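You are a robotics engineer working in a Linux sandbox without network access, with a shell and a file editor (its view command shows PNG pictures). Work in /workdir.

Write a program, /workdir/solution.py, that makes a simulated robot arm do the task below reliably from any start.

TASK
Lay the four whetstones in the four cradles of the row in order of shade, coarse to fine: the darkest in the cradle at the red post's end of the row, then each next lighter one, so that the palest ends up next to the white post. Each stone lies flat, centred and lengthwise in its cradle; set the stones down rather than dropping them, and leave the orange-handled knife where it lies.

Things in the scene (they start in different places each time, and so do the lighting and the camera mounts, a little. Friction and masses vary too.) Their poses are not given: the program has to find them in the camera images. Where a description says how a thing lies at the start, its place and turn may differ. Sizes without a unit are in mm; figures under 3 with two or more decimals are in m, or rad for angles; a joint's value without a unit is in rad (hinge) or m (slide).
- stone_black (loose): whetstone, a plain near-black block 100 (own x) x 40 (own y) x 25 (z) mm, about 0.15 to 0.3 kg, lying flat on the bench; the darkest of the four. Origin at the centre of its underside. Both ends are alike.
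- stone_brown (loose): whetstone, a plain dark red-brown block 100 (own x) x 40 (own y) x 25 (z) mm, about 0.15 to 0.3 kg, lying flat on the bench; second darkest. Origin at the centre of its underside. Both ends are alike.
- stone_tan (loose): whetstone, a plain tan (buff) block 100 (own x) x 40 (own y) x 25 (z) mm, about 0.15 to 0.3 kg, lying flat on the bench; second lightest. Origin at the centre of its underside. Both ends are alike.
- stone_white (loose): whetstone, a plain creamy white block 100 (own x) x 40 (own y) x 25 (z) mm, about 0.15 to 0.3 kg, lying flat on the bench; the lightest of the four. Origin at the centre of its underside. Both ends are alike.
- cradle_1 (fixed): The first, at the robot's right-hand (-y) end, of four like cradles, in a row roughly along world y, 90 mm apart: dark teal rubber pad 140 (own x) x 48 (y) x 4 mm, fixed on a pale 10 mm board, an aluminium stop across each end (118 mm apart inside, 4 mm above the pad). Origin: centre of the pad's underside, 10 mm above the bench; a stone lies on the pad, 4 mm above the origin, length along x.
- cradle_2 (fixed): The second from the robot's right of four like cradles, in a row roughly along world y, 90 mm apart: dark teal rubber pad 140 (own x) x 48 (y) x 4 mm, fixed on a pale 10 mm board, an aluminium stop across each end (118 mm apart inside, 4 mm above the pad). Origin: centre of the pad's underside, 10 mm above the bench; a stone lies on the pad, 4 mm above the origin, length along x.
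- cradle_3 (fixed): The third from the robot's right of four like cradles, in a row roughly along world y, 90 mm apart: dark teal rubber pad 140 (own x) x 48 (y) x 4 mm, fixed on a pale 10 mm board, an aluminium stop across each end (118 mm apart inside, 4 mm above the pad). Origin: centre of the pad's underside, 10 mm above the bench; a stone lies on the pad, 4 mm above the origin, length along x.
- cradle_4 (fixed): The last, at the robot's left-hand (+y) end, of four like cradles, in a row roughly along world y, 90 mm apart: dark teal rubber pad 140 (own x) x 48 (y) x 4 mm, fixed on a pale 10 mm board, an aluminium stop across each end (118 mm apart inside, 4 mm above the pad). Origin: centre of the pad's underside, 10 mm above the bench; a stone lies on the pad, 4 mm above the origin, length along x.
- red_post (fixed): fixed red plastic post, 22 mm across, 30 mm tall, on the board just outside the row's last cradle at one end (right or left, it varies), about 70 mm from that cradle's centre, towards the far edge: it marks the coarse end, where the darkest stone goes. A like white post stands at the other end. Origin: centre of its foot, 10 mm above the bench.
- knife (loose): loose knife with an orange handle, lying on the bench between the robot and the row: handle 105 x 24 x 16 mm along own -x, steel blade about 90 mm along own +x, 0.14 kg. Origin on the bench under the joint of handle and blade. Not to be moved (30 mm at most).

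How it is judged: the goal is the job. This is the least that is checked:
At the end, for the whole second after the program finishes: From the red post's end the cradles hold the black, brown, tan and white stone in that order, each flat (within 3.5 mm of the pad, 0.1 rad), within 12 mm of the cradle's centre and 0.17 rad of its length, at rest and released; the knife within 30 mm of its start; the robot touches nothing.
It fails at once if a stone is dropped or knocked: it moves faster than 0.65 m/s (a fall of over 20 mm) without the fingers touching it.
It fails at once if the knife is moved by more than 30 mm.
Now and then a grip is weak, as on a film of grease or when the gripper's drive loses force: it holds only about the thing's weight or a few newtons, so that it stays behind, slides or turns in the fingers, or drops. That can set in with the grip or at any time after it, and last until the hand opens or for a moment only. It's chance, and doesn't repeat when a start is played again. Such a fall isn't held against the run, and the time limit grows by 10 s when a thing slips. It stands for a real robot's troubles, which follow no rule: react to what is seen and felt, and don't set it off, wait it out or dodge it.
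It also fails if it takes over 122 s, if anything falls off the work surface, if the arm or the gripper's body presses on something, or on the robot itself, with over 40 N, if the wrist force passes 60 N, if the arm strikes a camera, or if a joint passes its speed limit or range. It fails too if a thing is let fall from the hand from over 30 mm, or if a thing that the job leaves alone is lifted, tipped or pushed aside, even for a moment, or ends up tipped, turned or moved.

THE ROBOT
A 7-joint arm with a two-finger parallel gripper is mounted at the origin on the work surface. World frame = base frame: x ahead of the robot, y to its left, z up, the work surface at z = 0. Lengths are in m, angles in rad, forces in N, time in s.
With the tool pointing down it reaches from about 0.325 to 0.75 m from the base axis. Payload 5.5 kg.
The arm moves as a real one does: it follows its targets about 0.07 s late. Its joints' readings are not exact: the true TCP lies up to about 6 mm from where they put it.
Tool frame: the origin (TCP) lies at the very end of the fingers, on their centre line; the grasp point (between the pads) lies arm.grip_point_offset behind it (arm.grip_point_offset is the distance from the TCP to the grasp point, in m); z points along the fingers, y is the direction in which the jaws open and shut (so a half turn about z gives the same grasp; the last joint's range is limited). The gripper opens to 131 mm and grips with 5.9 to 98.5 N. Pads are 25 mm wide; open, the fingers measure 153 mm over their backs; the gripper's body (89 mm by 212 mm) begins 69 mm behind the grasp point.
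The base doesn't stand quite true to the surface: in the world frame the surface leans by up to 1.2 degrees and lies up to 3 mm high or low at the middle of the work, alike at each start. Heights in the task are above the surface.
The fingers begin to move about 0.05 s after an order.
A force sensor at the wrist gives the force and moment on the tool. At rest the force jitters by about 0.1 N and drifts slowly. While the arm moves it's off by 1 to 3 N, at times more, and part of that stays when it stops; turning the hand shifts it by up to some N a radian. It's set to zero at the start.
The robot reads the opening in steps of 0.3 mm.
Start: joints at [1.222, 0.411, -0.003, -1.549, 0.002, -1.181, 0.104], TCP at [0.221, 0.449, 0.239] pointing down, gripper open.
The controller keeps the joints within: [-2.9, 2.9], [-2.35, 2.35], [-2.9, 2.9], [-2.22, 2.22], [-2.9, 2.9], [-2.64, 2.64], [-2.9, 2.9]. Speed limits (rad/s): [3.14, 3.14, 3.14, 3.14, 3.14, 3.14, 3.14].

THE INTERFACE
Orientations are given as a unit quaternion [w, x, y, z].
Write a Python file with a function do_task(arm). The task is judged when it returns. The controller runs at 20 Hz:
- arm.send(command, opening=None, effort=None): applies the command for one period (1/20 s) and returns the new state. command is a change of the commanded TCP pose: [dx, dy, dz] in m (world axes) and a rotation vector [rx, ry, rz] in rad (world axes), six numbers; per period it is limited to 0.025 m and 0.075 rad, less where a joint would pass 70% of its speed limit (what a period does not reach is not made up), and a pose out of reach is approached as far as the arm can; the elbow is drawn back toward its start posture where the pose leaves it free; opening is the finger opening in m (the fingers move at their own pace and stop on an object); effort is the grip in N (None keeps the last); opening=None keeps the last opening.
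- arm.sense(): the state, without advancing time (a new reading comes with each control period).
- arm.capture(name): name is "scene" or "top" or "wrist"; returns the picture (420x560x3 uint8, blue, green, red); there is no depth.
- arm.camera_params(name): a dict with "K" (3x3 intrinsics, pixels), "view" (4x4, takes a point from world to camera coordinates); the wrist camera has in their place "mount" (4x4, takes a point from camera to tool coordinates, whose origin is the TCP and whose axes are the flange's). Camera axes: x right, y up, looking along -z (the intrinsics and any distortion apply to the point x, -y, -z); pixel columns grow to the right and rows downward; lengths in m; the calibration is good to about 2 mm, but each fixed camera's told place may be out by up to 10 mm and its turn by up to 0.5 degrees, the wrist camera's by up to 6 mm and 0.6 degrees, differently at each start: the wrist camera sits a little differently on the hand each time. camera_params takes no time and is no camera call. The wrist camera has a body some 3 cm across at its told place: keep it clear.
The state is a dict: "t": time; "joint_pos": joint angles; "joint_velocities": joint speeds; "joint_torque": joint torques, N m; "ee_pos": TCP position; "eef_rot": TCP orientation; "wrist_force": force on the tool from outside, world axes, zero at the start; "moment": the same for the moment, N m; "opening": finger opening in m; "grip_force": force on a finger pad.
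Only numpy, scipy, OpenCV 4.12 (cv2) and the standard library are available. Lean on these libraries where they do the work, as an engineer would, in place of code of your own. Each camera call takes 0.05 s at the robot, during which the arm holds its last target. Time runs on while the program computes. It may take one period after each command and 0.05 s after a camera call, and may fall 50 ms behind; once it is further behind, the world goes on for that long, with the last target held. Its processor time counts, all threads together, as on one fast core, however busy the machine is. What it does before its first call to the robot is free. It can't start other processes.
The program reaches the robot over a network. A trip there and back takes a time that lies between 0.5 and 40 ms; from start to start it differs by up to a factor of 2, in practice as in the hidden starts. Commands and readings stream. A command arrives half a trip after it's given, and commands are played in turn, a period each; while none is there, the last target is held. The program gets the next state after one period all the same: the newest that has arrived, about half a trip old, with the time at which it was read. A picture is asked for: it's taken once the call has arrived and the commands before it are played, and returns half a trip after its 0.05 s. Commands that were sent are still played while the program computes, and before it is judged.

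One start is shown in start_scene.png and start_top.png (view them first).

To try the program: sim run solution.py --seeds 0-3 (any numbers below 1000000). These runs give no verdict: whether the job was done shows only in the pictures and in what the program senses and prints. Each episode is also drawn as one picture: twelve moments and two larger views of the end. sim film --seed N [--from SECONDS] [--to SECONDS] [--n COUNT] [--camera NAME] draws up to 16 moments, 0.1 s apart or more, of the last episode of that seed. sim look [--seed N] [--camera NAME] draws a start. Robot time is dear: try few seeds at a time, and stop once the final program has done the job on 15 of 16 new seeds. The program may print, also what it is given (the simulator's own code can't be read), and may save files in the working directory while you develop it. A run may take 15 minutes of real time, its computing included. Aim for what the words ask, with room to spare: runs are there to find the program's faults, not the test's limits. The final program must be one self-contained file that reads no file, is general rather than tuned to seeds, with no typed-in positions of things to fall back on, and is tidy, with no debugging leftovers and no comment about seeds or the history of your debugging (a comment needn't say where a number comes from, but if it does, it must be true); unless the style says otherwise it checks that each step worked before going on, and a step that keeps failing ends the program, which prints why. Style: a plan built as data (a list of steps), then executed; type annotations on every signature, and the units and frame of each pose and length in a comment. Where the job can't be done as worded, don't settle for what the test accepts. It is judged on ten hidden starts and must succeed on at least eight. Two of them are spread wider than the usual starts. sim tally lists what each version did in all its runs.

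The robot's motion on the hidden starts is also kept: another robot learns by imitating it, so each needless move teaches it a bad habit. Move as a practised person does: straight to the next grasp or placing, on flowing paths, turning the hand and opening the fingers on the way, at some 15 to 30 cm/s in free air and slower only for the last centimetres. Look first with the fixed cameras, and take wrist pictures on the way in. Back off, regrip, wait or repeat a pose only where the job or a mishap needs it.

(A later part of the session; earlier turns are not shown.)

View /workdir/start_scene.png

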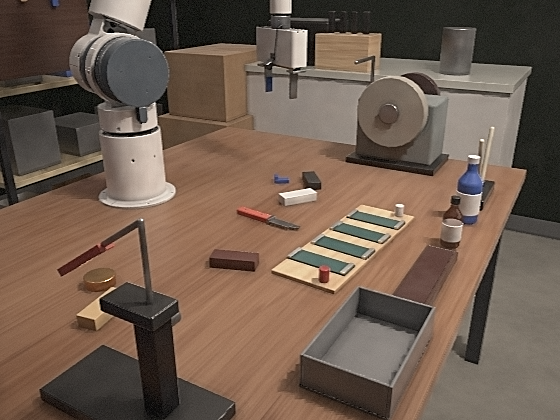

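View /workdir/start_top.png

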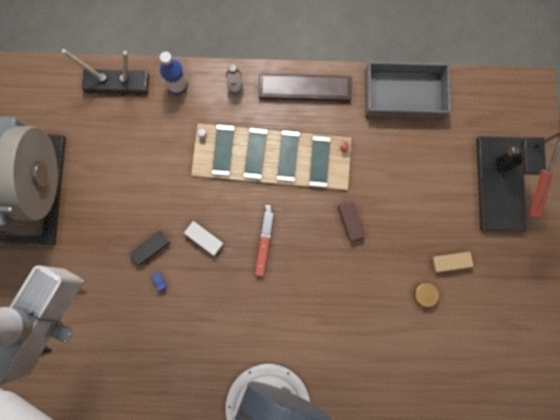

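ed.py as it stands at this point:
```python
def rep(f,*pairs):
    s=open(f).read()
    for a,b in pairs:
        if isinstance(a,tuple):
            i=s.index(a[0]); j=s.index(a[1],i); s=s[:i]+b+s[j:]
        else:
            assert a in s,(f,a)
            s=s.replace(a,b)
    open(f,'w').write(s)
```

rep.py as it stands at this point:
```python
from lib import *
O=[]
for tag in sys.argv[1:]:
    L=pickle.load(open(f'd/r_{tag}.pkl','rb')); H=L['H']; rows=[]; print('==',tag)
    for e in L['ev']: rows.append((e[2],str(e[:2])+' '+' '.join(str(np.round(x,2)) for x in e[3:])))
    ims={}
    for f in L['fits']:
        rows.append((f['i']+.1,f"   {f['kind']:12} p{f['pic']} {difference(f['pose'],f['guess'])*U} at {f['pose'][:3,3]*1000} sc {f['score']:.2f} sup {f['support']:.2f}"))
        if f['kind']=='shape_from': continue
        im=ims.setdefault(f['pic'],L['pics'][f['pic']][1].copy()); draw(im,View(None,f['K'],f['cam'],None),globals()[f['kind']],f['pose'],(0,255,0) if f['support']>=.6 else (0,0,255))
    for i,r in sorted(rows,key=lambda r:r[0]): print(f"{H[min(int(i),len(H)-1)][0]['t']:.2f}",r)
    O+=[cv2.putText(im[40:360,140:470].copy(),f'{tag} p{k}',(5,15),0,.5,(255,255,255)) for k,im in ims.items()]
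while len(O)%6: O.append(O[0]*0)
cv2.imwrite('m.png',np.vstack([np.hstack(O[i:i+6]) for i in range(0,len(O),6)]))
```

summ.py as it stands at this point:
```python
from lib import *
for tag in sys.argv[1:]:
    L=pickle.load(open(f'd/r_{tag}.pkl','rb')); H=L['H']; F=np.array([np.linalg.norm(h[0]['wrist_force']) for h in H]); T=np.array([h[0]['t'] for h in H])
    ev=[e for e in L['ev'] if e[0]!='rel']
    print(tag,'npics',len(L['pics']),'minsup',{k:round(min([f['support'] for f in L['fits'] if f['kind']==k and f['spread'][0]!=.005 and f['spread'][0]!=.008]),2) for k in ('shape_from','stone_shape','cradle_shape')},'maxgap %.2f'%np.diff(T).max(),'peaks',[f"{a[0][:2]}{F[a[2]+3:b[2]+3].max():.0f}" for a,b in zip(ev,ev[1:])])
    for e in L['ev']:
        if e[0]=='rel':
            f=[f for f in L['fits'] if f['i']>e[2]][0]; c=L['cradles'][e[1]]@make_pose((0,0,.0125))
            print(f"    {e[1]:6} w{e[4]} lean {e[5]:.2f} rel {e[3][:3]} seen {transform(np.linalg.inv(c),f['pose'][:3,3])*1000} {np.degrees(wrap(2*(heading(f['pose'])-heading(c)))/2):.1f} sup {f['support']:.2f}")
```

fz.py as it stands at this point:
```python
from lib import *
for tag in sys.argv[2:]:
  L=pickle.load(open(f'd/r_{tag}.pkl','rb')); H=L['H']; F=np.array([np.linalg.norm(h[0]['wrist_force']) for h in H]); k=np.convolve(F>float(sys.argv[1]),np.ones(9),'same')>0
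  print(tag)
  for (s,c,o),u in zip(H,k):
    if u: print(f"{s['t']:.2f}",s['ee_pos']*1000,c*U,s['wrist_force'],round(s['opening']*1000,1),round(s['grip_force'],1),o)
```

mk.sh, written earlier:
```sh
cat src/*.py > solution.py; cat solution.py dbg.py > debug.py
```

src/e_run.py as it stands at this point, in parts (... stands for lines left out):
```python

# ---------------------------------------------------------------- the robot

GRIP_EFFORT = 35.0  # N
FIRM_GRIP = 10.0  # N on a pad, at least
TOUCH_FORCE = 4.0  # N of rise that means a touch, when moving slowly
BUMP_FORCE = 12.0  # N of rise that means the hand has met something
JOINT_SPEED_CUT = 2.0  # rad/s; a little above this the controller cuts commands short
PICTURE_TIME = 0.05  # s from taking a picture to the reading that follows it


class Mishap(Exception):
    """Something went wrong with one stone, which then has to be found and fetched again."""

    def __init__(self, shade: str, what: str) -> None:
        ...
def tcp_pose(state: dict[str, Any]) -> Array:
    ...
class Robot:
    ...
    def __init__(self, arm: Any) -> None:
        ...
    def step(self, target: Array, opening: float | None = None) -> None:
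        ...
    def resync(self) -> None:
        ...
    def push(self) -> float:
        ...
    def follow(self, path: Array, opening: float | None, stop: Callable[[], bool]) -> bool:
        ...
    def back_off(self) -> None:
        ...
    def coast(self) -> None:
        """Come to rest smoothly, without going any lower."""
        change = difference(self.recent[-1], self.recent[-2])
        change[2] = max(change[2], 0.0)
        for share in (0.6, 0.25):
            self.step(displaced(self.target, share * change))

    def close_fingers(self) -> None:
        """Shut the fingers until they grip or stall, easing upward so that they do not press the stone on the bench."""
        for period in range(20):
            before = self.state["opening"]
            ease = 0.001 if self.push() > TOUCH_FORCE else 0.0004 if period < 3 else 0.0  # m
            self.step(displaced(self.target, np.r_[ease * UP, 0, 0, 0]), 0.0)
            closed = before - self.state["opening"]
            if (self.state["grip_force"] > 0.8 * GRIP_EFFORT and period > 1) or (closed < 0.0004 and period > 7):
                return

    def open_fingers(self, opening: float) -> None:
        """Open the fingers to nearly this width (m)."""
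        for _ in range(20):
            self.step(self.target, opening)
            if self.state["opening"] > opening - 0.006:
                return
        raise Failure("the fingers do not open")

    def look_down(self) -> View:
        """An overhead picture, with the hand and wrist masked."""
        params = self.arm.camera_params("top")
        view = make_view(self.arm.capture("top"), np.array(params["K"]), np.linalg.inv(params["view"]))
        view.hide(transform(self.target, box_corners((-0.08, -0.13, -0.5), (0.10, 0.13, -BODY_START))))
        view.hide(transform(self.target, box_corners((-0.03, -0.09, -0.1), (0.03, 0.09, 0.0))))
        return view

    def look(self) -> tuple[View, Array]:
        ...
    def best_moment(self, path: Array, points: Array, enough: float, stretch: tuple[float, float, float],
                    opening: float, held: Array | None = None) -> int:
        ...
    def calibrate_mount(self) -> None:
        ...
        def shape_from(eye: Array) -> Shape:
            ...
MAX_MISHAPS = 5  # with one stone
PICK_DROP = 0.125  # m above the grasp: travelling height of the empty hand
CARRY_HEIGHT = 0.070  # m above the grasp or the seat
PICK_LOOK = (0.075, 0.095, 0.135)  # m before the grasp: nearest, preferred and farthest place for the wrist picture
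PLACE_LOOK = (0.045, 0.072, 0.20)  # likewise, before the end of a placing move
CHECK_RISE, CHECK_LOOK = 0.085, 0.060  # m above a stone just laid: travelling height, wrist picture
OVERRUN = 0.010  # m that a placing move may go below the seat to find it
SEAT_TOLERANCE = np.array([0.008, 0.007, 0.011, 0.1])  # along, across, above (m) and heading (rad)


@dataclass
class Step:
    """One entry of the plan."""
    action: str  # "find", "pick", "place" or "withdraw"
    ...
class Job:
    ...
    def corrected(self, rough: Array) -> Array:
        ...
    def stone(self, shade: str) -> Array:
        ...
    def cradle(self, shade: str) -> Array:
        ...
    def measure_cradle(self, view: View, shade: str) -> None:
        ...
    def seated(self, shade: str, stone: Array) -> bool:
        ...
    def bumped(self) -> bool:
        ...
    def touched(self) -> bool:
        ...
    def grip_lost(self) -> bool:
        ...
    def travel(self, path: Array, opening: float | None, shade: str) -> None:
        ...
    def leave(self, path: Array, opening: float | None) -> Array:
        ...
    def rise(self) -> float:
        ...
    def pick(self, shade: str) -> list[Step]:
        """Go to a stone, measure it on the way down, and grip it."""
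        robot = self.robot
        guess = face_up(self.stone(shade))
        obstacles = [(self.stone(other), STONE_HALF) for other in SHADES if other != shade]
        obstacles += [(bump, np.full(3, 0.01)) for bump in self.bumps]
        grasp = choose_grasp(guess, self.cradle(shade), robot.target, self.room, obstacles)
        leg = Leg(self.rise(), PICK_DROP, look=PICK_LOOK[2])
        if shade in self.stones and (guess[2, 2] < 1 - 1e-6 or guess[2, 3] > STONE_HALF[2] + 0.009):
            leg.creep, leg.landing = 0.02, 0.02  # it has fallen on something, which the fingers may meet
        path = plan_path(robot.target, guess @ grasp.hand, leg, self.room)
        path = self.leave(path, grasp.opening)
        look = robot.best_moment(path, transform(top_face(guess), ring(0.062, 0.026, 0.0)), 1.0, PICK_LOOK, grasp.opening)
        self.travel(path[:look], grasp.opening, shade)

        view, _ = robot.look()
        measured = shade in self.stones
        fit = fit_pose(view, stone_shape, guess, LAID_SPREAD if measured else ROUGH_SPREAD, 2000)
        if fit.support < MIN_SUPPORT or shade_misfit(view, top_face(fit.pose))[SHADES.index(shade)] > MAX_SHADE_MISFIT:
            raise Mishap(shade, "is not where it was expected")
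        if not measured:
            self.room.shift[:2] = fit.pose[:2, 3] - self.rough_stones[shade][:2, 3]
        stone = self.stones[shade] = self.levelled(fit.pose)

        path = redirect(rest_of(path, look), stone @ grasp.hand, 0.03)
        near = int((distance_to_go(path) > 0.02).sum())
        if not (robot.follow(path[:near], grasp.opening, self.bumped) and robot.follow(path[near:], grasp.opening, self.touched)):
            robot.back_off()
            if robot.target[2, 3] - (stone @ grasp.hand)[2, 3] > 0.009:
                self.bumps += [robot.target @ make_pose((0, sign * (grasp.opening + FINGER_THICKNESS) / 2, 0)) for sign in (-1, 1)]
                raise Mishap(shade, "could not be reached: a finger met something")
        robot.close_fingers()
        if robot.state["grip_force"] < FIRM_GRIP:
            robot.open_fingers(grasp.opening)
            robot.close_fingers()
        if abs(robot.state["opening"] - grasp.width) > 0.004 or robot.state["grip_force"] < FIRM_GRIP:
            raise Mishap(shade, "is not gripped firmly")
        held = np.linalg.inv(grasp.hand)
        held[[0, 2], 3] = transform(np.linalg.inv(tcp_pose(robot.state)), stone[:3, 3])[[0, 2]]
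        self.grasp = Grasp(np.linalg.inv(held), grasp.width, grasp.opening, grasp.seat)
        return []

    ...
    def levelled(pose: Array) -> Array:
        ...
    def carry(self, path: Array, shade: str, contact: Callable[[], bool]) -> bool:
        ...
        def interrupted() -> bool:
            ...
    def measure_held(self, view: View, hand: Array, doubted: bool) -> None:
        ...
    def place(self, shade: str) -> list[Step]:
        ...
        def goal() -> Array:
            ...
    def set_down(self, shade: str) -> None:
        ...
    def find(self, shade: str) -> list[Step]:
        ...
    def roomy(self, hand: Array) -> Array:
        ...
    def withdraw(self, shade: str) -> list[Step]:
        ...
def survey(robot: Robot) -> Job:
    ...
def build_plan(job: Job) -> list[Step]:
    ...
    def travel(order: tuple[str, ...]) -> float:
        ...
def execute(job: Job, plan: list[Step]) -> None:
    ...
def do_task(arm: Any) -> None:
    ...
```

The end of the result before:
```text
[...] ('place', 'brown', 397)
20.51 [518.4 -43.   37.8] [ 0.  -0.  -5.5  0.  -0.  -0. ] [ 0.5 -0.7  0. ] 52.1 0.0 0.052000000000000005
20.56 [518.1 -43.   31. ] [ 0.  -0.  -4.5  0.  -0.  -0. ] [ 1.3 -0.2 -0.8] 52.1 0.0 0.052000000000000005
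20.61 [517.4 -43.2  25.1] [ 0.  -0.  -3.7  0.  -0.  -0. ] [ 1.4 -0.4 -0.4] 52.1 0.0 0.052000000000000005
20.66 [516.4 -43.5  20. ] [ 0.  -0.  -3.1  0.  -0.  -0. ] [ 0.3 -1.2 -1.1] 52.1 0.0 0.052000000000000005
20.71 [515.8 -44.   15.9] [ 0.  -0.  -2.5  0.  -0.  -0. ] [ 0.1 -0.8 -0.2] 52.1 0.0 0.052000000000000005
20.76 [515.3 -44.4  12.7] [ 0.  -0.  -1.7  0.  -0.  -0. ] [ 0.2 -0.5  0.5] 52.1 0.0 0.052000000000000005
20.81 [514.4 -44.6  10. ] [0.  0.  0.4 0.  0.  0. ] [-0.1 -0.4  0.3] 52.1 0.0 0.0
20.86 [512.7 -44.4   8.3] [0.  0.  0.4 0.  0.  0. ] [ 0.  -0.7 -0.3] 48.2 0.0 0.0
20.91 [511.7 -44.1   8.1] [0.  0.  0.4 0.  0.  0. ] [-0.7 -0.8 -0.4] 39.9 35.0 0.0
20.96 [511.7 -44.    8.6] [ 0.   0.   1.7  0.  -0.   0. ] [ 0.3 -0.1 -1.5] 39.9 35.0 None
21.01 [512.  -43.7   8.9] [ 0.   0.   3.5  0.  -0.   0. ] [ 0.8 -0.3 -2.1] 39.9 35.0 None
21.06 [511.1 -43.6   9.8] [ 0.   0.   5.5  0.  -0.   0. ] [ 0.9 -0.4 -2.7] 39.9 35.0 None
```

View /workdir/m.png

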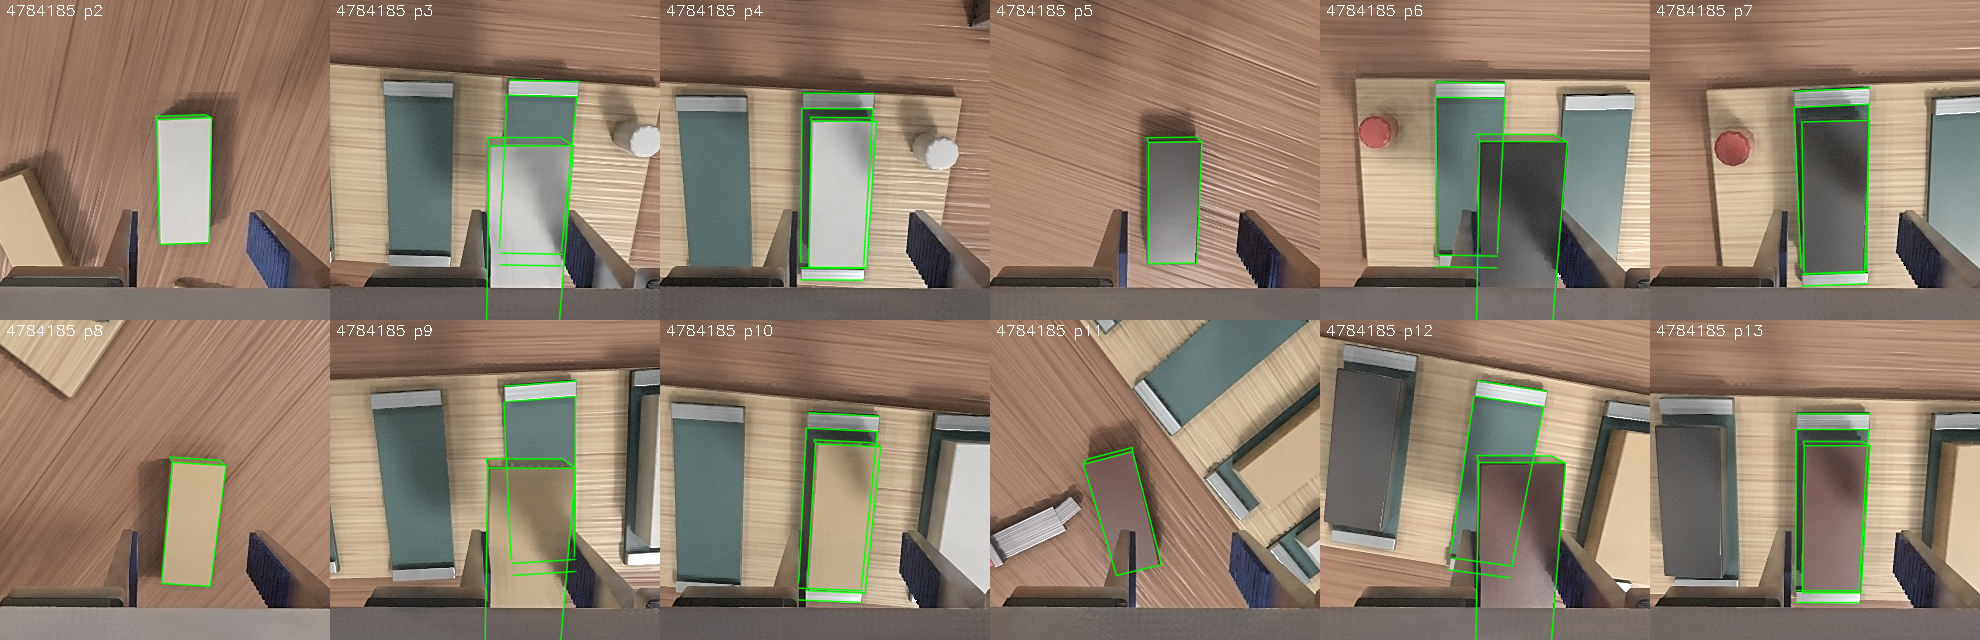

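```bash
cd /workdir; cat lib.py; cat > t15.py <<'E'
from lib import *
R={}
for fn in sorted(glob.glob('d/r_*')):
    L=pickle.load(open(fn,'rb')); tag=fn[4:-4]; H=L['H']
    if 'cradles' not in L: continue
    for e in L['ev']:
        if e[0]!='rel' or len(e)<6 or e[5]>.01: continue
        pl=[x for x in L['ev'] if x[0]=='place' and x[2]<e[2]][-1]
        f=[f for f in L['fits'] if f['i']<=pl[2] and f['kind']=='stone_shape'][-1]
        hf=[f for f in L['fits'] if f['i']>pl[2] and f['kind']=='stone_shape'][0]
        zg=H[pl[2]][0]['ee_pos'][2]; 
        k=next(i for i in range(pl[2]+5,e[2]) if H[i][2]); zt=H[k-1][0]['ee_pos'][2]
        c=[f for f in L['fits'] if f['i']<=e[2] and f['kind']=='cradle_shape'][-1]['pose']
        print(tag,f"{e[1]:6}",e[4],f['pose'][:3,3]*1000,'planned gap %.1f'%((zg-f['pose'][2,3]+.0125)*1e3),'held-fit gap %.1f'%(12.5+hf['pose'][2,3]*1e3),'touch gap %.1f'%((zt-c[2,3])*1e3),'pad %.1f'%(c[2,3]*1e3))
E
python3 t15.py | sort -k2,2 -s
python3 - <<'E'
from lib import *
L=pickle.load(open('d/r_4784185.pkl','rb')); out=[]
for f in L['fits']:
    if f['pic'] in(5,6,2) and f['kind']=='stone_shape':
        im=L['pics'][f['pic']][1]; v=make_view(im,f['K'],f['cam']); sh=stone_shape(transform(np.linalg.inv(f['pose']),f['cam'][:3,3])); P=v.pixels(transform(f['pose'],sh.edges))
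        b=cv2.resize(im,None,fx=4,fy=4,interpolation=cv2.INTER_CUBIC)
        for a,c in P:
            for t in np.linspace(0,1,15): cv2.circle(b,tuple(((a+t*(c-a))*4+1.5).round().astype(int)),1,(0,255,0),-1)
        x=int(P[...,0].mean()*4); out.append(b[400:1300,x-280:x+280])
        print(f['pic'],difference(fit_pose(v,stone_shape,f['guess'],np.array(f['spread'])*[1,1,4,1,1,1],3000).pose,f['pose'])*U)
cv2.imwrite('m.png',np.hstack(out))
E
```

View /workdir/m.png

```text
import pickle,glob,time,sys
exec(''.join(open(f).read() for f in sorted(glob.glob('src/*.py'))))
np.set_printoptions(precision=1,suppress=True,linewidth=220)
cv2.setNumThreads(1)
def P(s):
    T=np.eye(4);T[:3,:3]=Rotation.from_quat(np.roll(s['eef_rot'],-1)).as_matrix();T[:3,3]=s['ee_pos'];return T
def draw(im,v,sf,pose,col=(0,255,0),k=1):
    sh=sf(transform(np.linalg.inv(pose),v.camera[:3,3]))
    for a,b in ((v.pixels(transform(pose,sh.edges))+.5)*k-.5)*16: cv2.line(im,tuple(a.astype(int)),tuple(b.astype(int)),col,1,cv2.LINE_AA,4)
U=np.array([1000,1000,1000,57.3,57.3,57.3])
3851267 black  0.04 [ 489.  -358.6   15. ] planned gap 6.3 held-fit gap 4.7 touch gap 2.4 pad 11.1
3851275 black  0.04 [ 588.4 -314.8   14.6] planned gap 5.6 held-fit gap 2.1 touch gap 4.7 pad 13.8
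3946364 black  0.04 [ 621.8 -325.4   11. ] planned gap 8.8 held-fit gap 5.4 touch gap 1.7 pad 13.2
3946367 black  0.04 [573.1 340.7   8.7] planned gap 5.4 held-fit gap 7.7 touch gap 6.7 pad 15.0
3946483 black  0.04 [ 390.  -203.8   12.3] planned gap 7.3 held-fit gap 4.9 touch gap 2.2 pad 12.6
4103598 black  0.04 [447.  376.7   9.5] planned gap 6.9 held-fit gap 4.6 touch gap 10.4 pad 9.5
4103599 black  0.04 [ 390.9 -203.6   14.9] planned gap 7.7 held-fit gap 4.3 touch gap 4.8 pad 13.0
4103601 black  0.04 [ 429.4 -212.2   17.2] planned gap 7.4 held-fit gap 6.1 touch gap 5.6 pad 13.2
4117621 black  0.04 [419.9  78.3   9. ] planned gap 7.8 held-fit gap 5.5 touch gap 6.6 pad 9.4
4194894 black  0.04 [653.5  61.7  26.6] planned gap 4.6 held-fit gap 4.5 touch gap 6.0 pad 12.9
4366831 black  0.04 [647.2  58.4  32.6] planned gap 3.6 held-fit gap 7.3 touch gap 13.8 pad 13.4
4784185 black  0.04 [ 443.  -351.7   11.3] planned gap 10.2 held-fit gap 6.5 touch gap 0.9 pad 13.9
3851267 brown  0.04 [ 372.1 -215.8   14.9] planned gap 5.0 held-fit gap 3.1 touch gap 3.3 pad 12.3
3851275 brown  0.04 [403.8 375.    8.7] planned gap 4.2 held-fit gap 3.9 touch gap 5.7 pad 13.8
3946367 brown  0.04 [459.4 100.2  10.5] planned gap 6.9 held-fit gap 6.2 touch gap 5.0 pad 14.0
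4103596 brown  0.04 [427.5  76.9  14.3] planned gap 7.4 held-fit gap 6.9 touch gap 8.1 pad 13.5
4103598 brown  0.04 [ 519.8 -222.7   16.6] planned gap 7.3 held-fit gap 6.3 touch gap 7.7 pad 12.0
4103601 brown  0.04 [398.6 173.6  14.1] planned gap 7.8 held-fit gap 7.7 touch gap 10.4 pad 12.8
4117621 brown  0.04 [542.4 338.1   9.1] planned gap 7.2 held-fit gap 9.1 touch gap 14.3 pad 10.1
4118350 brown  0.04 [ 477.3 -220.5   18.4] planned gap 7.0 held-fit gap 5.8 touch gap 8.1 pad 13.7
4194894 brown  0.04 [671.5  17.2  34.5] planned gap 4.5 held-fit gap 6.1 touch gap 12.4 pad 13.9
4366831 brown  0.04 [658.7  12.9  24.4] planned gap 4.2 held-fit gap -0.5 touch gap 2.0 pad 14.0
4628147 brown  0.04 [566.8 -20.2  20.3] planned gap 11.4 held-fit gap 15.1 touch gap 20.5 pad 13.5
4784185 brown  0.04 [512.2 -43.4  11.7] planned gap 9.4 held-fit gap 7.8 touch gap 6.1 pad 13.3
3851267 tan    0.04 [381.2 256.6   9.9] planned gap 5.3 held-fit gap 7.3 touch gap 4.0 pad 15.1
3851275 tan    0.04 [458.6 -89.4  25.1] planned gap 5.0 held-fit gap 13.1 touch gap 13.0 pad 11.9
3946364 tan    0.04 [433.5 -29.   12.6] planned gap 6.0 held-fit gap 4.5 touch gap 8.3 pad 12.2
3946367 tan    0.04 [ 521.6 -159.4   13.3] planned gap 6.3 held-fit gap 4.7 touch gap 3.7 pad 14.4
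3946368 tan    0.04 [ 496.5 -377.7   18.7] planned gap 6.8 held-fit gap 4.9 touch gap 4.7 pad 13.7
3946483 tan    0.04 [ 485.4 -313.7   15.7] planned gap 6.5 held-fit gap 4.0 touch gap 4.1 pad 14.9
4103596 tan    0.04 [534.5 394.1   9.9] planned gap 6.5 held-fit gap 7.4 touch gap 12.6 pad 10.4
4103598 tan    0.04 [ 370.5 -332.1   19.3] planned gap 6.7 held-fit gap 5.5 touch gap 9.7 pad 10.7
4103599 tan    0.04 [ 486.3 -312.9   19.2] planned gap 7.0 held-fit gap 5.0 touch gap 9.1 pad 14.0
4103601 tan    0.04 [ 497.6 -377.4   21.6] planned gap 7.2 held-fit gap 4.6 touch gap 8.2 pad 13.8
4117621 tan    0.04 [ 432.  -233.    20.7] planned gap 7.4 held-fit gap 5.7 touch gap 13.6 pad 11.7
4118350 tan    0.1 [ 536.6 -442.3   21.8] planned gap 8.2 held-fit gap 9.3 touch gap 8.7 pad 13.0
4194894 tan    0.04 [550.9 -46.2  29.6] planned gap 5.3 held-fit gap 5.2 touch gap 8.7 pad 14.7
4366831 tan    0.04 [546.8 -54.5  29.1] planned gap 5.8 held-fit gap 4.4 touch gap 8.7 pad 15.6
4481877 tan    0.1 [654.1 -75.4  28.2] planned gap 9.1 held-fit gap 11.3 touch gap 9.7 pad 15.7
4784185 tan    0.04 [441.7 197.4   8.1] planned gap 9.1 held-fit gap 6.6 touch gap 7.9 pad 14.2
3851267 white  0.04 [525.1 374.6   8.6] planned gap 4.8 held-fit gap 6.8 touch gap 4.7 pad 16.9
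3851275 white  0.04 [407.7 137.7   9.8] planned gap 5.4 held-fit gap 2.9 touch gap 4.3 pad 10.9
3946364 white  0.04 [486.1 245.1   7.2] planned gap 7.0 held-fit gap 6.9 touch gap 7.2 pad 14.4
3946367 white  0.04 [ 480.4 -352.2   18. ] planned gap 6.8 held-fit gap 6.9 touch gap 3.0 pad 13.9
3946483 white  0.04 [486.7 162.1   9.9] planned gap 6.5 held-fit gap 9.0 touch gap 5.7 pad 16.4
4103596 white  0.04 [ 409.5 -229.3   17.7] planned gap 7.0 held-fit gap 3.9 touch gap 8.0 pad 14.6
4103598 white  0.04 [402.6 205.3  13.3] planned gap 7.3 held-fit gap 8.7 touch gap 15.4 pad 9.5
4103599 white  0.04 [487.8 162.   13.3] planned gap 6.8 held-fit gap 9.7 touch gap 9.0 pad 16.8
4117621 white  0.04 [ 423.3 -454.9   22.3] planned gap 6.6 held-fit gap 3.9 touch gap 12.1 pad 11.8
4118350 white  0.04 [409.8 275.2  11.8] planned gap 7.9 held-fit gap 8.6 touch gap 9.3 pad 11.2
4231128 white  0.04 [ 642.7 -168.    31.6] planned gap 7.3 held-fit gap 7.2 touch gap 12.6 pad 14.4
4397224 white  0.04 [ 662.3 -207.2   40.6] planned gap 6.9 held-fit gap 9.0 touch gap 21.5 pad 14.3
4481877 white  0.04 [ 660.9 -205.9   37.3] planned gap 8.9 held-fit gap 12.5 touch gap 18.8 pad 14.1
4628147 white  0.04 [ 661.2 -205.6   35.9] planned gap 8.9 held-fit gap 11.5 touch gap 17.1 pad 14.6
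4784185 white  0.04 [551.4 275.3  10.1] planned gap 9.4 held-fit gap 12.8 touch gap 12.6 pad 14.9
2 [ 0.1 -0.1 -0.6 -0.  -0.   0. ]
5 [-0.1 -0.  -0.2 -0.   0.   0. ]
6 [ 0.2 -0.1 -1.7  0.1 -0.2 -0.1]
```

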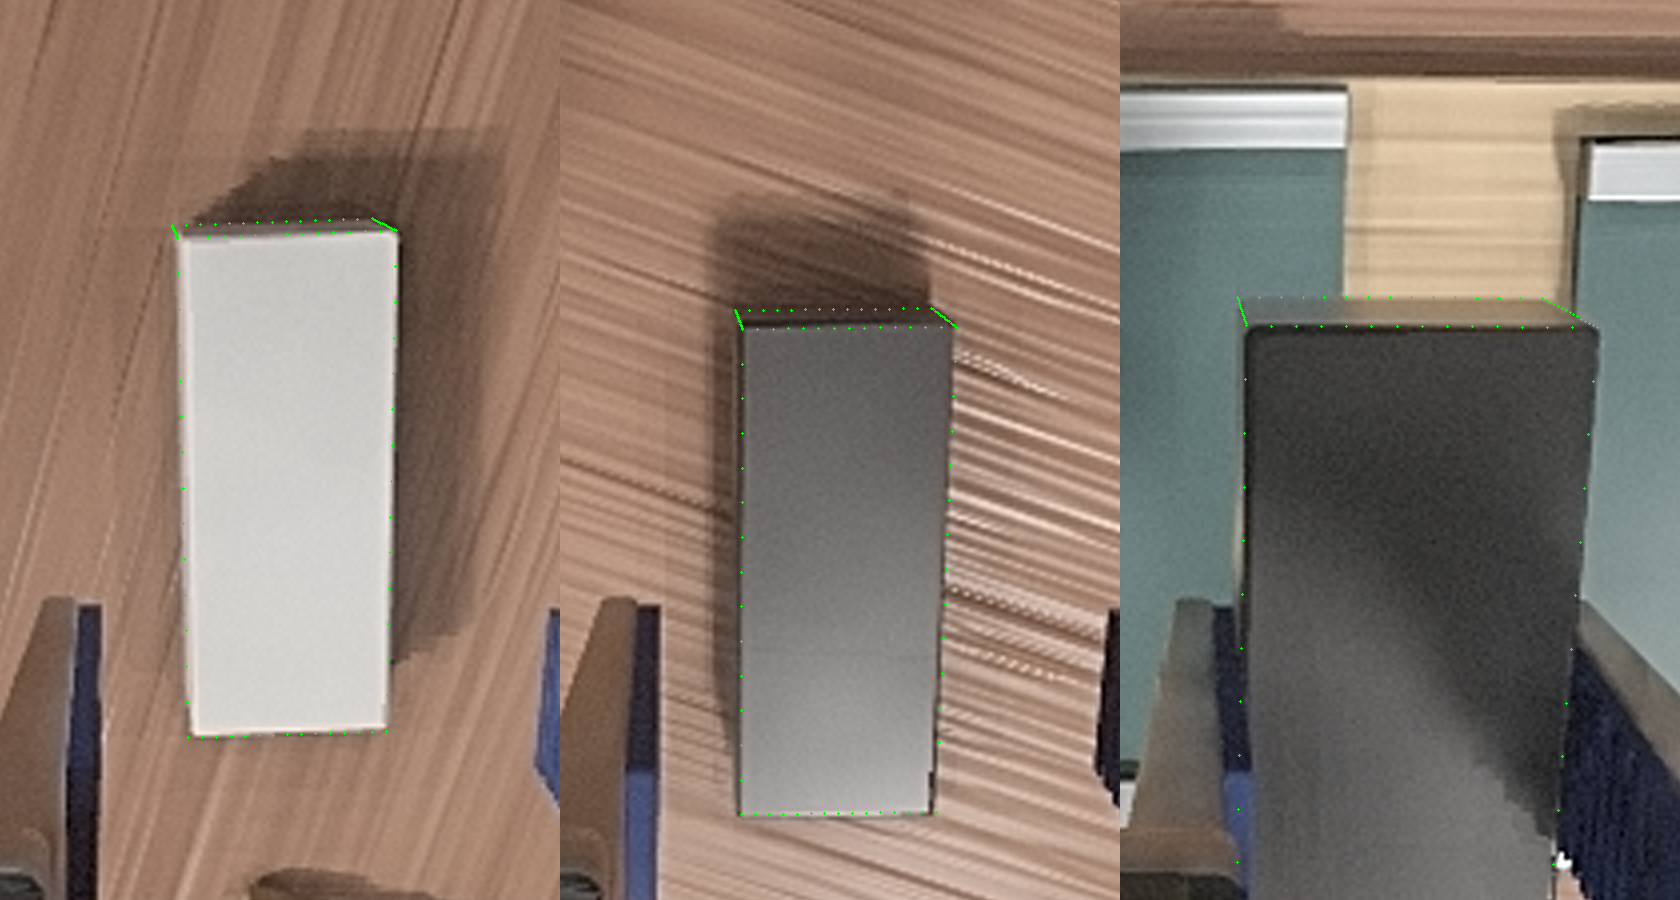

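```bash
cd /workdir; python3 - <<'E'
from ed import rep
rep('src/e_run.py',
(("    def close_fingers(self)","    def look_down("),'''    def work_fingers(self, opening: float, lift: float = 0.0) -> None:
        """Move the fingers for one period while the hand rises by `lift` (m), or by more if it presses on something."""
        lift = EASE_OFF if self.push() > TOUCH_FORCE else lift
        self.step(displaced(self.target, np.r_[lift * UP, 0, 0, 0]), opening)

    def close_fingers(self) -> None:
        """Shut the fingers until they grip or stall, easing upward so that they do not press the stone on the bench."""
        for period in range(20):
            before = self.state["opening"]
            self.work_fingers(0.0, 0.0004 if period < 3 else 0.0)
            closed = before - self.state["opening"]
            if (self.state["grip_force"] > 0.8 * GRIP_EFFORT and period > 1) or (closed < 0.0004 and period > 7):
                return

    def open_fingers(self, opening: float) -> None:
        """Open the fingers to nearly this width (m)."""
        for _ in range(20):
            self.work_fingers(opening)
            if self.state["opening"] > opening - 0.006:
                return
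        raise Failure("the fingers do not open")

'''),
("JOINT_SPEED_CUT =","EASE_OFF = 0.0012  # m of rise per period that relieves a touch\nJOINT_SPEED_CUT ="),
("SEAT_TOLERANCE =","SEEMS_LOWER = {\"black\": 0.004}  # m; in wrist pictures a dark stone's outline falls a little inside it\nSEAT_TOLERANCE ="),
("        stone = self.stones[shade] = self.levelled(fit.pose)\n","        stone = self.stones[shade] = displaced(self.levelled(fit.pose), np.r_[SEEMS_LOWER.get(shade, 0.0) * UP, 0, 0, 0])\n"),
)
E
sh mk.sh; sim run debug.py --seeds 206,208 | tee out.txt; T=$(awk '$1=="log"{print $2}' out.txt); python3 summ.py $T; python3 fz.py 20 $T; python3 t15.py | grep -E "$(echo $T | tr ' ' '|')"; python3 rep.py $(echo $T | cut -d' ' -f1) | tail -22
```

View /workdir/m.png

```text
seed 206: ran (26.36 s, 1.01 s of it while the program computed)
  peaks (forces smoothed over 0.04 s; joint_speed as a share of its limit): {'wrist_N': 16.38, 'joint_speed': 0.32}
  printed:
    log 4884007
    23.8 s: the tan stone does not lie right in its cradle
    All four stones were seen to lie in their cradles.
seed 208: ran (25.53 s, 0.28 s of it while the program computed)
  peaks (forces smoothed over 0.04 s; joint_speed as a share of its limit): {'wrist_N': 24.56, 'joint_speed': 0.43}
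  printed:
    log 4884007
    All four stones were seen to lie in their cradles.
seed 206 drawn, picture: /workdir/pics/film_45_206.png
seed 208 drawn, picture: /workdir/pics/film_45_208.png
2 run
4884007 npics 14 minsup {'shape_from': 1.0, 'stone_shape': 0.71, 'cradle_shape': 0.88} maxgap 0.12 peaks ['pi5', 'pl24', 'pi6', 'pl21', 'pi10', 'pl6', 'pi11', 'pl26']
    white  w0.04 lean 0.00 rel [ 2.2 -1.1  0. ] seen [ 3.  -1.9 -0.6] -0.2 sup 0.99
    black  w0.04 lean 0.00 rel [ 2.1 -0.8 -8. ] seen [-0.  -0.4 -6.2] -1.1 sup 0.71
    tan    w0.04 lean 0.00 rel [ 1.3 -0.9  1.4] seen [ 1.2 -1.6  0.5] -0.0 sup 0.72
    brown  w0.04 lean 0.00 rel [-0.3  1.3 -1.4] seen [0.8 1.3 0.3] 0.2 sup 0.84
4884007 npics 14 minsup {'shape_from': 1.0, 'stone_shape': 0.71, 'cradle_shape': 0.88} maxgap 0.12 peaks ['pi5', 'pl24', 'pi6', 'pl21', 'pi10', 'pl6', 'pi11', 'pl26']
    white  w0.04 lean 0.00 rel [ 2.2 -1.1  0. ] seen [ 3.  -1.9 -0.6] -0.2 sup 0.99
    black  w0.04 lean 0.00 rel [ 2.1 -0.8 -8. ] seen [-0.  -0.4 -6.2] -1.1 sup 0.71
    tan    w0.04 lean 0.00 rel [ 1.3 -0.9  1.4] seen [ 1.2 -1.6  0.5] -0.0 sup 0.72
    brown  w0.04 lean 0.00 rel [-0.3  1.3 -1.4] seen [0.8 1.3 0.3] 0.2 sup 0.84
4884007
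6.38 [ 664.1 -164.7   28.6] [-0.  0. -1. -0.  0.  0.] [ 0.4  0.  -1.3] 39.9 34.9 None
6.43 [ 664.1 -164.7   27.7] [-0.  0. -1. -0.  0.  0.] [ 0.3  0.2 -0.9] 39.9 34.9 None
6.48 [ 664.6 -165.    27.5] [-0.  0. -1. -0.  0.  0.] [-1.1  1.2  7.6] 39.9 35.0 None
6.53 [ 664.9 -165.3   27.5] [ 0. -0.  2.  0.  0.  0.] [-3.1  2.8 16.6] 39.9 35.0 None
6.58 [ 665.  -165.4   27.4] [0.  0.  1.2 0.  0.  0. ] [-4.1  4.3 23.5] 39.9 35.0 0.056
6.63 [ 664.7 -165.1   25.8] [0.  0.  1.2 0.  0.  0. ] [0.1 0.1 1.7] 43.8 0.0 0.056
6.68 [ 662.1 -164.3   23. ] [0. 0. 0. 0. 0. 0.] [-1.9  0.2 -2.8] 51.0 0.0 0.056
6.73 [ 662.3 -164.2   23.3] [ 0.   0.   1.9 -0.  -0.   0. ] [-0.4  0.1 -0.8] 54.4 0.0 None
6.78 [ 662.6 -164.3   25. ] [-0.  -0.   3.7 -0.  -0.   0. ] [ 0.9  0.1 -1. ] 55.4 0.0 None
13.07 [656.2 102.3  15.8] [-0.  0. -1. -0. -0.  0.] [-0.5  0.6  2.1] 39.9 19.2 None
13.12 [656.1 102.3  14.7] [-0.  0. -1. -0. -0.  0.] [-0.9  1.7 10.1] 39.9 23.9 None
13.18 [656.8 101.9  14.7] [ 0. -0.  2.  0.  0.  0.] [-1.   0.7 10.9] 39.9 20.0 None
13.22 [657.  101.6  14.6] [0.  0.  1.2 0.  0.  0. ] [-0.4  0.3 12.2] 39.9 19.5 0.056
13.28 [657.1 103.1  14.6] [0.  0.  1.2 0.  0.  0. ] [-3.  10.  17.8] 43.8 8.6 0.056
13.32 [657.1 105.6  14.4] [0.  0.  1.2 0.  0.  0. ] [1.3 4.9 9.2] 51.0 3.4 0.056
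13.38 [657.  106.4  14.5] [ 0.  -0.   1.9  0.  -0.  -0. ] [2.4 6.3 3.3] 54.4 0.9 None
13.43 [654.4 103.1  14.1] [ 0.   0.   3.7  0.  -0.  -0. ] [-1.8 -0.  -0. ] 55.4 0.0 None
13.47 [652.8 101.3  15.4] [ 0.  -0.   5.7  0.  -0.  -0. ] [-1.1 -0.7 -1.6] 55.7 0.0 None
23.27 [648.9  13.4  17.2] [ 0. -0. -1.  0.  0. -0.] [-0.6  0.1 -1.3] 39.9 35.0 None
23.32 [648.9  13.4  16.4] [ 0. -0. -1.  0.  0. -0.] [-1.5  1.7  9.4] 39.9 38.4 None
23.37 [649.7  13.   16.3] [-0.  0.  2.  0.  0.  0.] [-1.3  0.9 10.9] 39.9 38.8 None
23.42 [650.   12.8  16.3] [0.  0.  1.2 0.  0.  0. ] [-1.   1.2 12.1] 39.9 39.1 0.056
23.47 [650.1  14.3  16.2] [0.  0.  1.2 0.  0.  0. ] [-5.  11.7 21.9] 43.5 10.3 0.056
23.52 [649.9  17.9  16.4] [0.  0.  1.2 0.  0.  0. ] [-5.1 13.4 21.1] 51.0 9.5 0.056
23.57 [649.7  19.5  16.5] [ 0.   0.   1.3 -0.  -0.  -0. ] [-2.3 12.9 13.9] 54.1 6.6 None
23.62 [648.9  16.1  16.5] [ 0.   0.   3.2 -0.  -0.  -0. ] [ 0.3 -0.3 -0.5] 55.4 0.0 None
23.67 [646.9  12.9  17.2] [-0.  -0.   5.1 -0.  -0.  -0. ] [ 0.5 -1.5 -1.8] 55.7 0.0 None
23.72 [645.6  12.5  20.7] [ 0.  0.  7. -0. -0. -0.] [-0.3 -0.2 -1.2] 55.9 0.0 None
4884007
6.38 [ 664.1 -164.7   28.6] [-0.  0. -1. -0.  0.  0.] [ 0.4  0.  -1.3] 39.9 34.9 None
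6.43 [ 664.1 -164.7   27.7] [-0.  0. -1. -0.  0.  0.] [ 0.3  0.2 -0.9] 39.9 34.9 None
6.48 [ 664.6 -165.    27.5] [-0.  0. -1. -0.  0.  0.] [-1.1  1.2  7.6] 39.9 35.0 None
6.53 [ 664.9 -165.3   27.5] [ 0. -0.  2.  0.  0.  0.] [-3.1  2.8 16.6] 39.9 35.0 None
6.58 [ 665.  -165.4   27.4] [0.  0.  1.2 0.  0.  0. ] [-4.1  4.3 23.5] 39.9 35.0 0.056
6.63 [ 664.7 -165.1   25.8] [0.  0.  1.2 0.  0.  0. ] [0.1 0.1 1.7] 43.8 0.0 0.056
6.68 [ 662.1 -164.3   23. ] [0. 0. 0. 0. 0. 0.] [-1.9  0.2 -2.8] 51.0 0.0 0.056
6.73 [ 662.3 -164.2   23.3] [ 0.   0.   1.9 -0.  -0.   0. ] [-0.4  0.1 -0.8] 54.4 0.0 None
6.78 [ 662.6 -164.3   25. ] [-0.  -0.   3.7 -0.  -0.   0. ] [ 0.9  0.1 -1. ] 55.4 0.0 None
13.07 [656.2 102.3  15.8] [-0.  0. -1. -0. -0.  0.] [-0.5  0.6  2.1] 39.9 19.2 None
13.12 [656.1 102.3  14.7] [-0.  0. -1. -0. -0.  0.] [-0.9  1.7 10.1] 39.9 23.9 None
13.18 [656.8 101.9  14.7] [ 0. -0.  2.  0.  0.  0.] [-1.   0.7 10.9] 39.9 20.0 None
13.22 [657.  101.6  14.6] [0.  0.  1.2 0.  0.  0. ] [-0.4  0.3 12.2] 39.9 19.5 0.056
13.28 [657.1 103.1  14.6] [0.  0.  1.2 0.  0.  0. ] [-3.  10.  17.8] 43.8 8.6 0.056
13.32 [657.1 105.6  14.4] [0.  0.  1.2 0.  0.  0. ] [1.3 4.9 9.2] 51.0 3.4 0.056
13.38 [657.  106.4  14.5] [ 0.  -0.   1.9  0.  -0.  -0. ] [2.4 6.3 3.3] 54.4 0.9 None
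13.43 [654.4 103.1  14.1] [ 0.   0.   3.7  0.  -0.  -0. ] [-1.8 -0.  -0. ] 55.4 0.0 None
13.47 [652.8 101.3  15.4] [ 0.  -0.   5.7  0.  -0.  -0. ] [-1.1 -0.7 -1.6] 55.7 0.0 None
23.27 [648.9  13.4  17.2] [ 0. -0. -1.  0.  0. -0.] [-0.6  0.1 -1.3] 39.9 35.0 None
23.32 [648.9  13.4  16.4] [ 0. -0. -1.  0.  0. -0.] [-1.5  1.7  9.4] 39.9 38.4 None
23.37 [649.7  13.   16.3] [-0.  0.  2.  0.  0.  0.] [-1.3  0.9 10.9] 39.9 38.8 None
23.42 [650.   12.8  16.3] [0.  0.  1.2 0.  0.  0. ] [-1.   1.2 12.1] 39.9 39.1 0.056
23.47 [650.1  14.3  16.2] [0.  0.  1.2 0.  0.  0. ] [-5.  11.7 21.9] 43.5 10.3 0.056
23.52 [649.9  17.9  16.4] [0.  0.  1.2 0.  0.  0. ] [-5.1 13.4 21.1] 51.0 9.5 0.056
23.57 [649.7  19.5  16.5] [ 0.   0.   1.3 -0.  -0.  -0. ] [-2.3 12.9 13.9] 54.1 6.6 None
23.62 [648.9  16.1  16.5] [ 0.   0.   3.2 -0.  -0.  -0. ] [ 0.3 -0.3 -0.5] 55.4 0.0 None
23.67 [646.9  12.9  17.2] [-0.  -0.   5.1 -0.  -0.  -0. ] [ 0.5 -1.5 -1.8] 55.7 0.0 None
23.72 [645.6  12.5  20.7] [ 0.  0.  7. -0. -0. -0.] [-0.3 -0.2 -1.2] 55.9 0.0 None
4884007 white  0.04 [551.4 275.3  10.1] planned gap 9.4 held-fit gap 12.8 touch gap 12.8 pad 14.7
4884007 black  0.04 [ 443.7 -351.4   12.9] planned gap 13.0 held-fit gap 8.8 touch gap 0.8 pad 13.9
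4884007 tan    0.04 [441.6 197.5   8.1] planned gap 9.2 held-fit gap 6.7 touch gap 8.1 pad 14.0
4884007 brown  0.04 [510.7 -42.9  10.2] planned gap 6.3 held-fit gap 4.2 touch gap 2.9 pad 13.4
11.72    stone_shape  p6 [ 1.9  0.3 -0.2  0.  -0.8  0.1] at [ 1.   0.3 -3.7] sc 0.61 sup 0.92
11.78    cradle_shape p6 [-1.4  1.3 -0.1  0.   0.2 -0.6] at [655.7 102.5  13.9] sc 0.79 sup 0.88
13.38 ('rel', 'black') [ 2.1 -0.8 -8.  -0.1 -0.1 -0. ] 0.04 0.0
13.38 ('pick', 'tan') 
13.89    stone_shape  p7 [-3.4 -0.9  1.1  0.   0.9  0.1] at [654.3 100.8  19.5] sc 0.47 sup 0.71
13.94    cradle_shape p7 [-1.3 -1.3 -0.7  0.   0.   1.2] at [654.4 101.2  13.2] sc 0.77 sup 1.00
14.96    stone_shape  p8 [-4.9  0.5 -4.4  0.  -0.   0.8] at [441.6 197.5   8.1] sc 0.67 sup 0.94
15.86 ('place', 'tan') 
17.57    stone_shape  p9 [ 0.4 -0.4 -2.5 -0.   1.2 -0. ] at [-0.1 -0.4 -5.8] sc 0.46 sup 0.94
17.62    cradle_shape p9 [ 1.7 -1.3  0.  -0.   0.   0.8] at [654.1 -80.2  14. ] sc 0.76 sup 1.00
18.77 ('rel', 'tan') [ 1.3 -0.9  1.4 -0.2 -0.1  0. ] 0.04 0.0
18.77 ('pick', 'brown') 
19.29    stone_shape  p10 [-1.   0.3  0.9 -0.   0.2  0.5] at [654.4 -80.8  28.9] sc 0.48 sup 0.72
19.34    cradle_shape p10 [-1.1  0.9  1.8 -0.   0.2  0.5] at [653.  -79.2  15.8] sc 0.75 sup 1.00
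20.00    stone_shape  p11 [ 0.6  0.7 -2.3 -0.   0.  -4.6] at [510.7 -42.9  10.2] sc 0.38 sup 0.83
21.10 ('place', 'brown') 
22.42    stone_shape  p12 [ 0.6  0.1 -2.  -0.  -0.8  0.1] at [ 0.3  0.1 -8.3] sc 0.60 sup 1.00
22.47    cradle_shape p12 [ 0.8 -0.2 -0.6 -0.   0.   0.3] at [650.2  11.5  13.4] sc 0.77 sup 1.00
23.57 ('rel', 'brown') [-0.3  1.4 -1.4  0.3 -0.1 -0. ] 0.04 0.0
23.57 ('withdraw', '') 
24.07    stone_shape  p13 [ 0.5 -0.2  1.1 -0.3  0.6  0.2] at [650.4  12.7  25.7] sc 0.56 sup 0.84
24.12    cradle_shape p13 [-0.6 -0.2 -0.6 -0.   0.  -0. ] at [649.6  11.3  12.9] sc 0.80 sup 1.00
```

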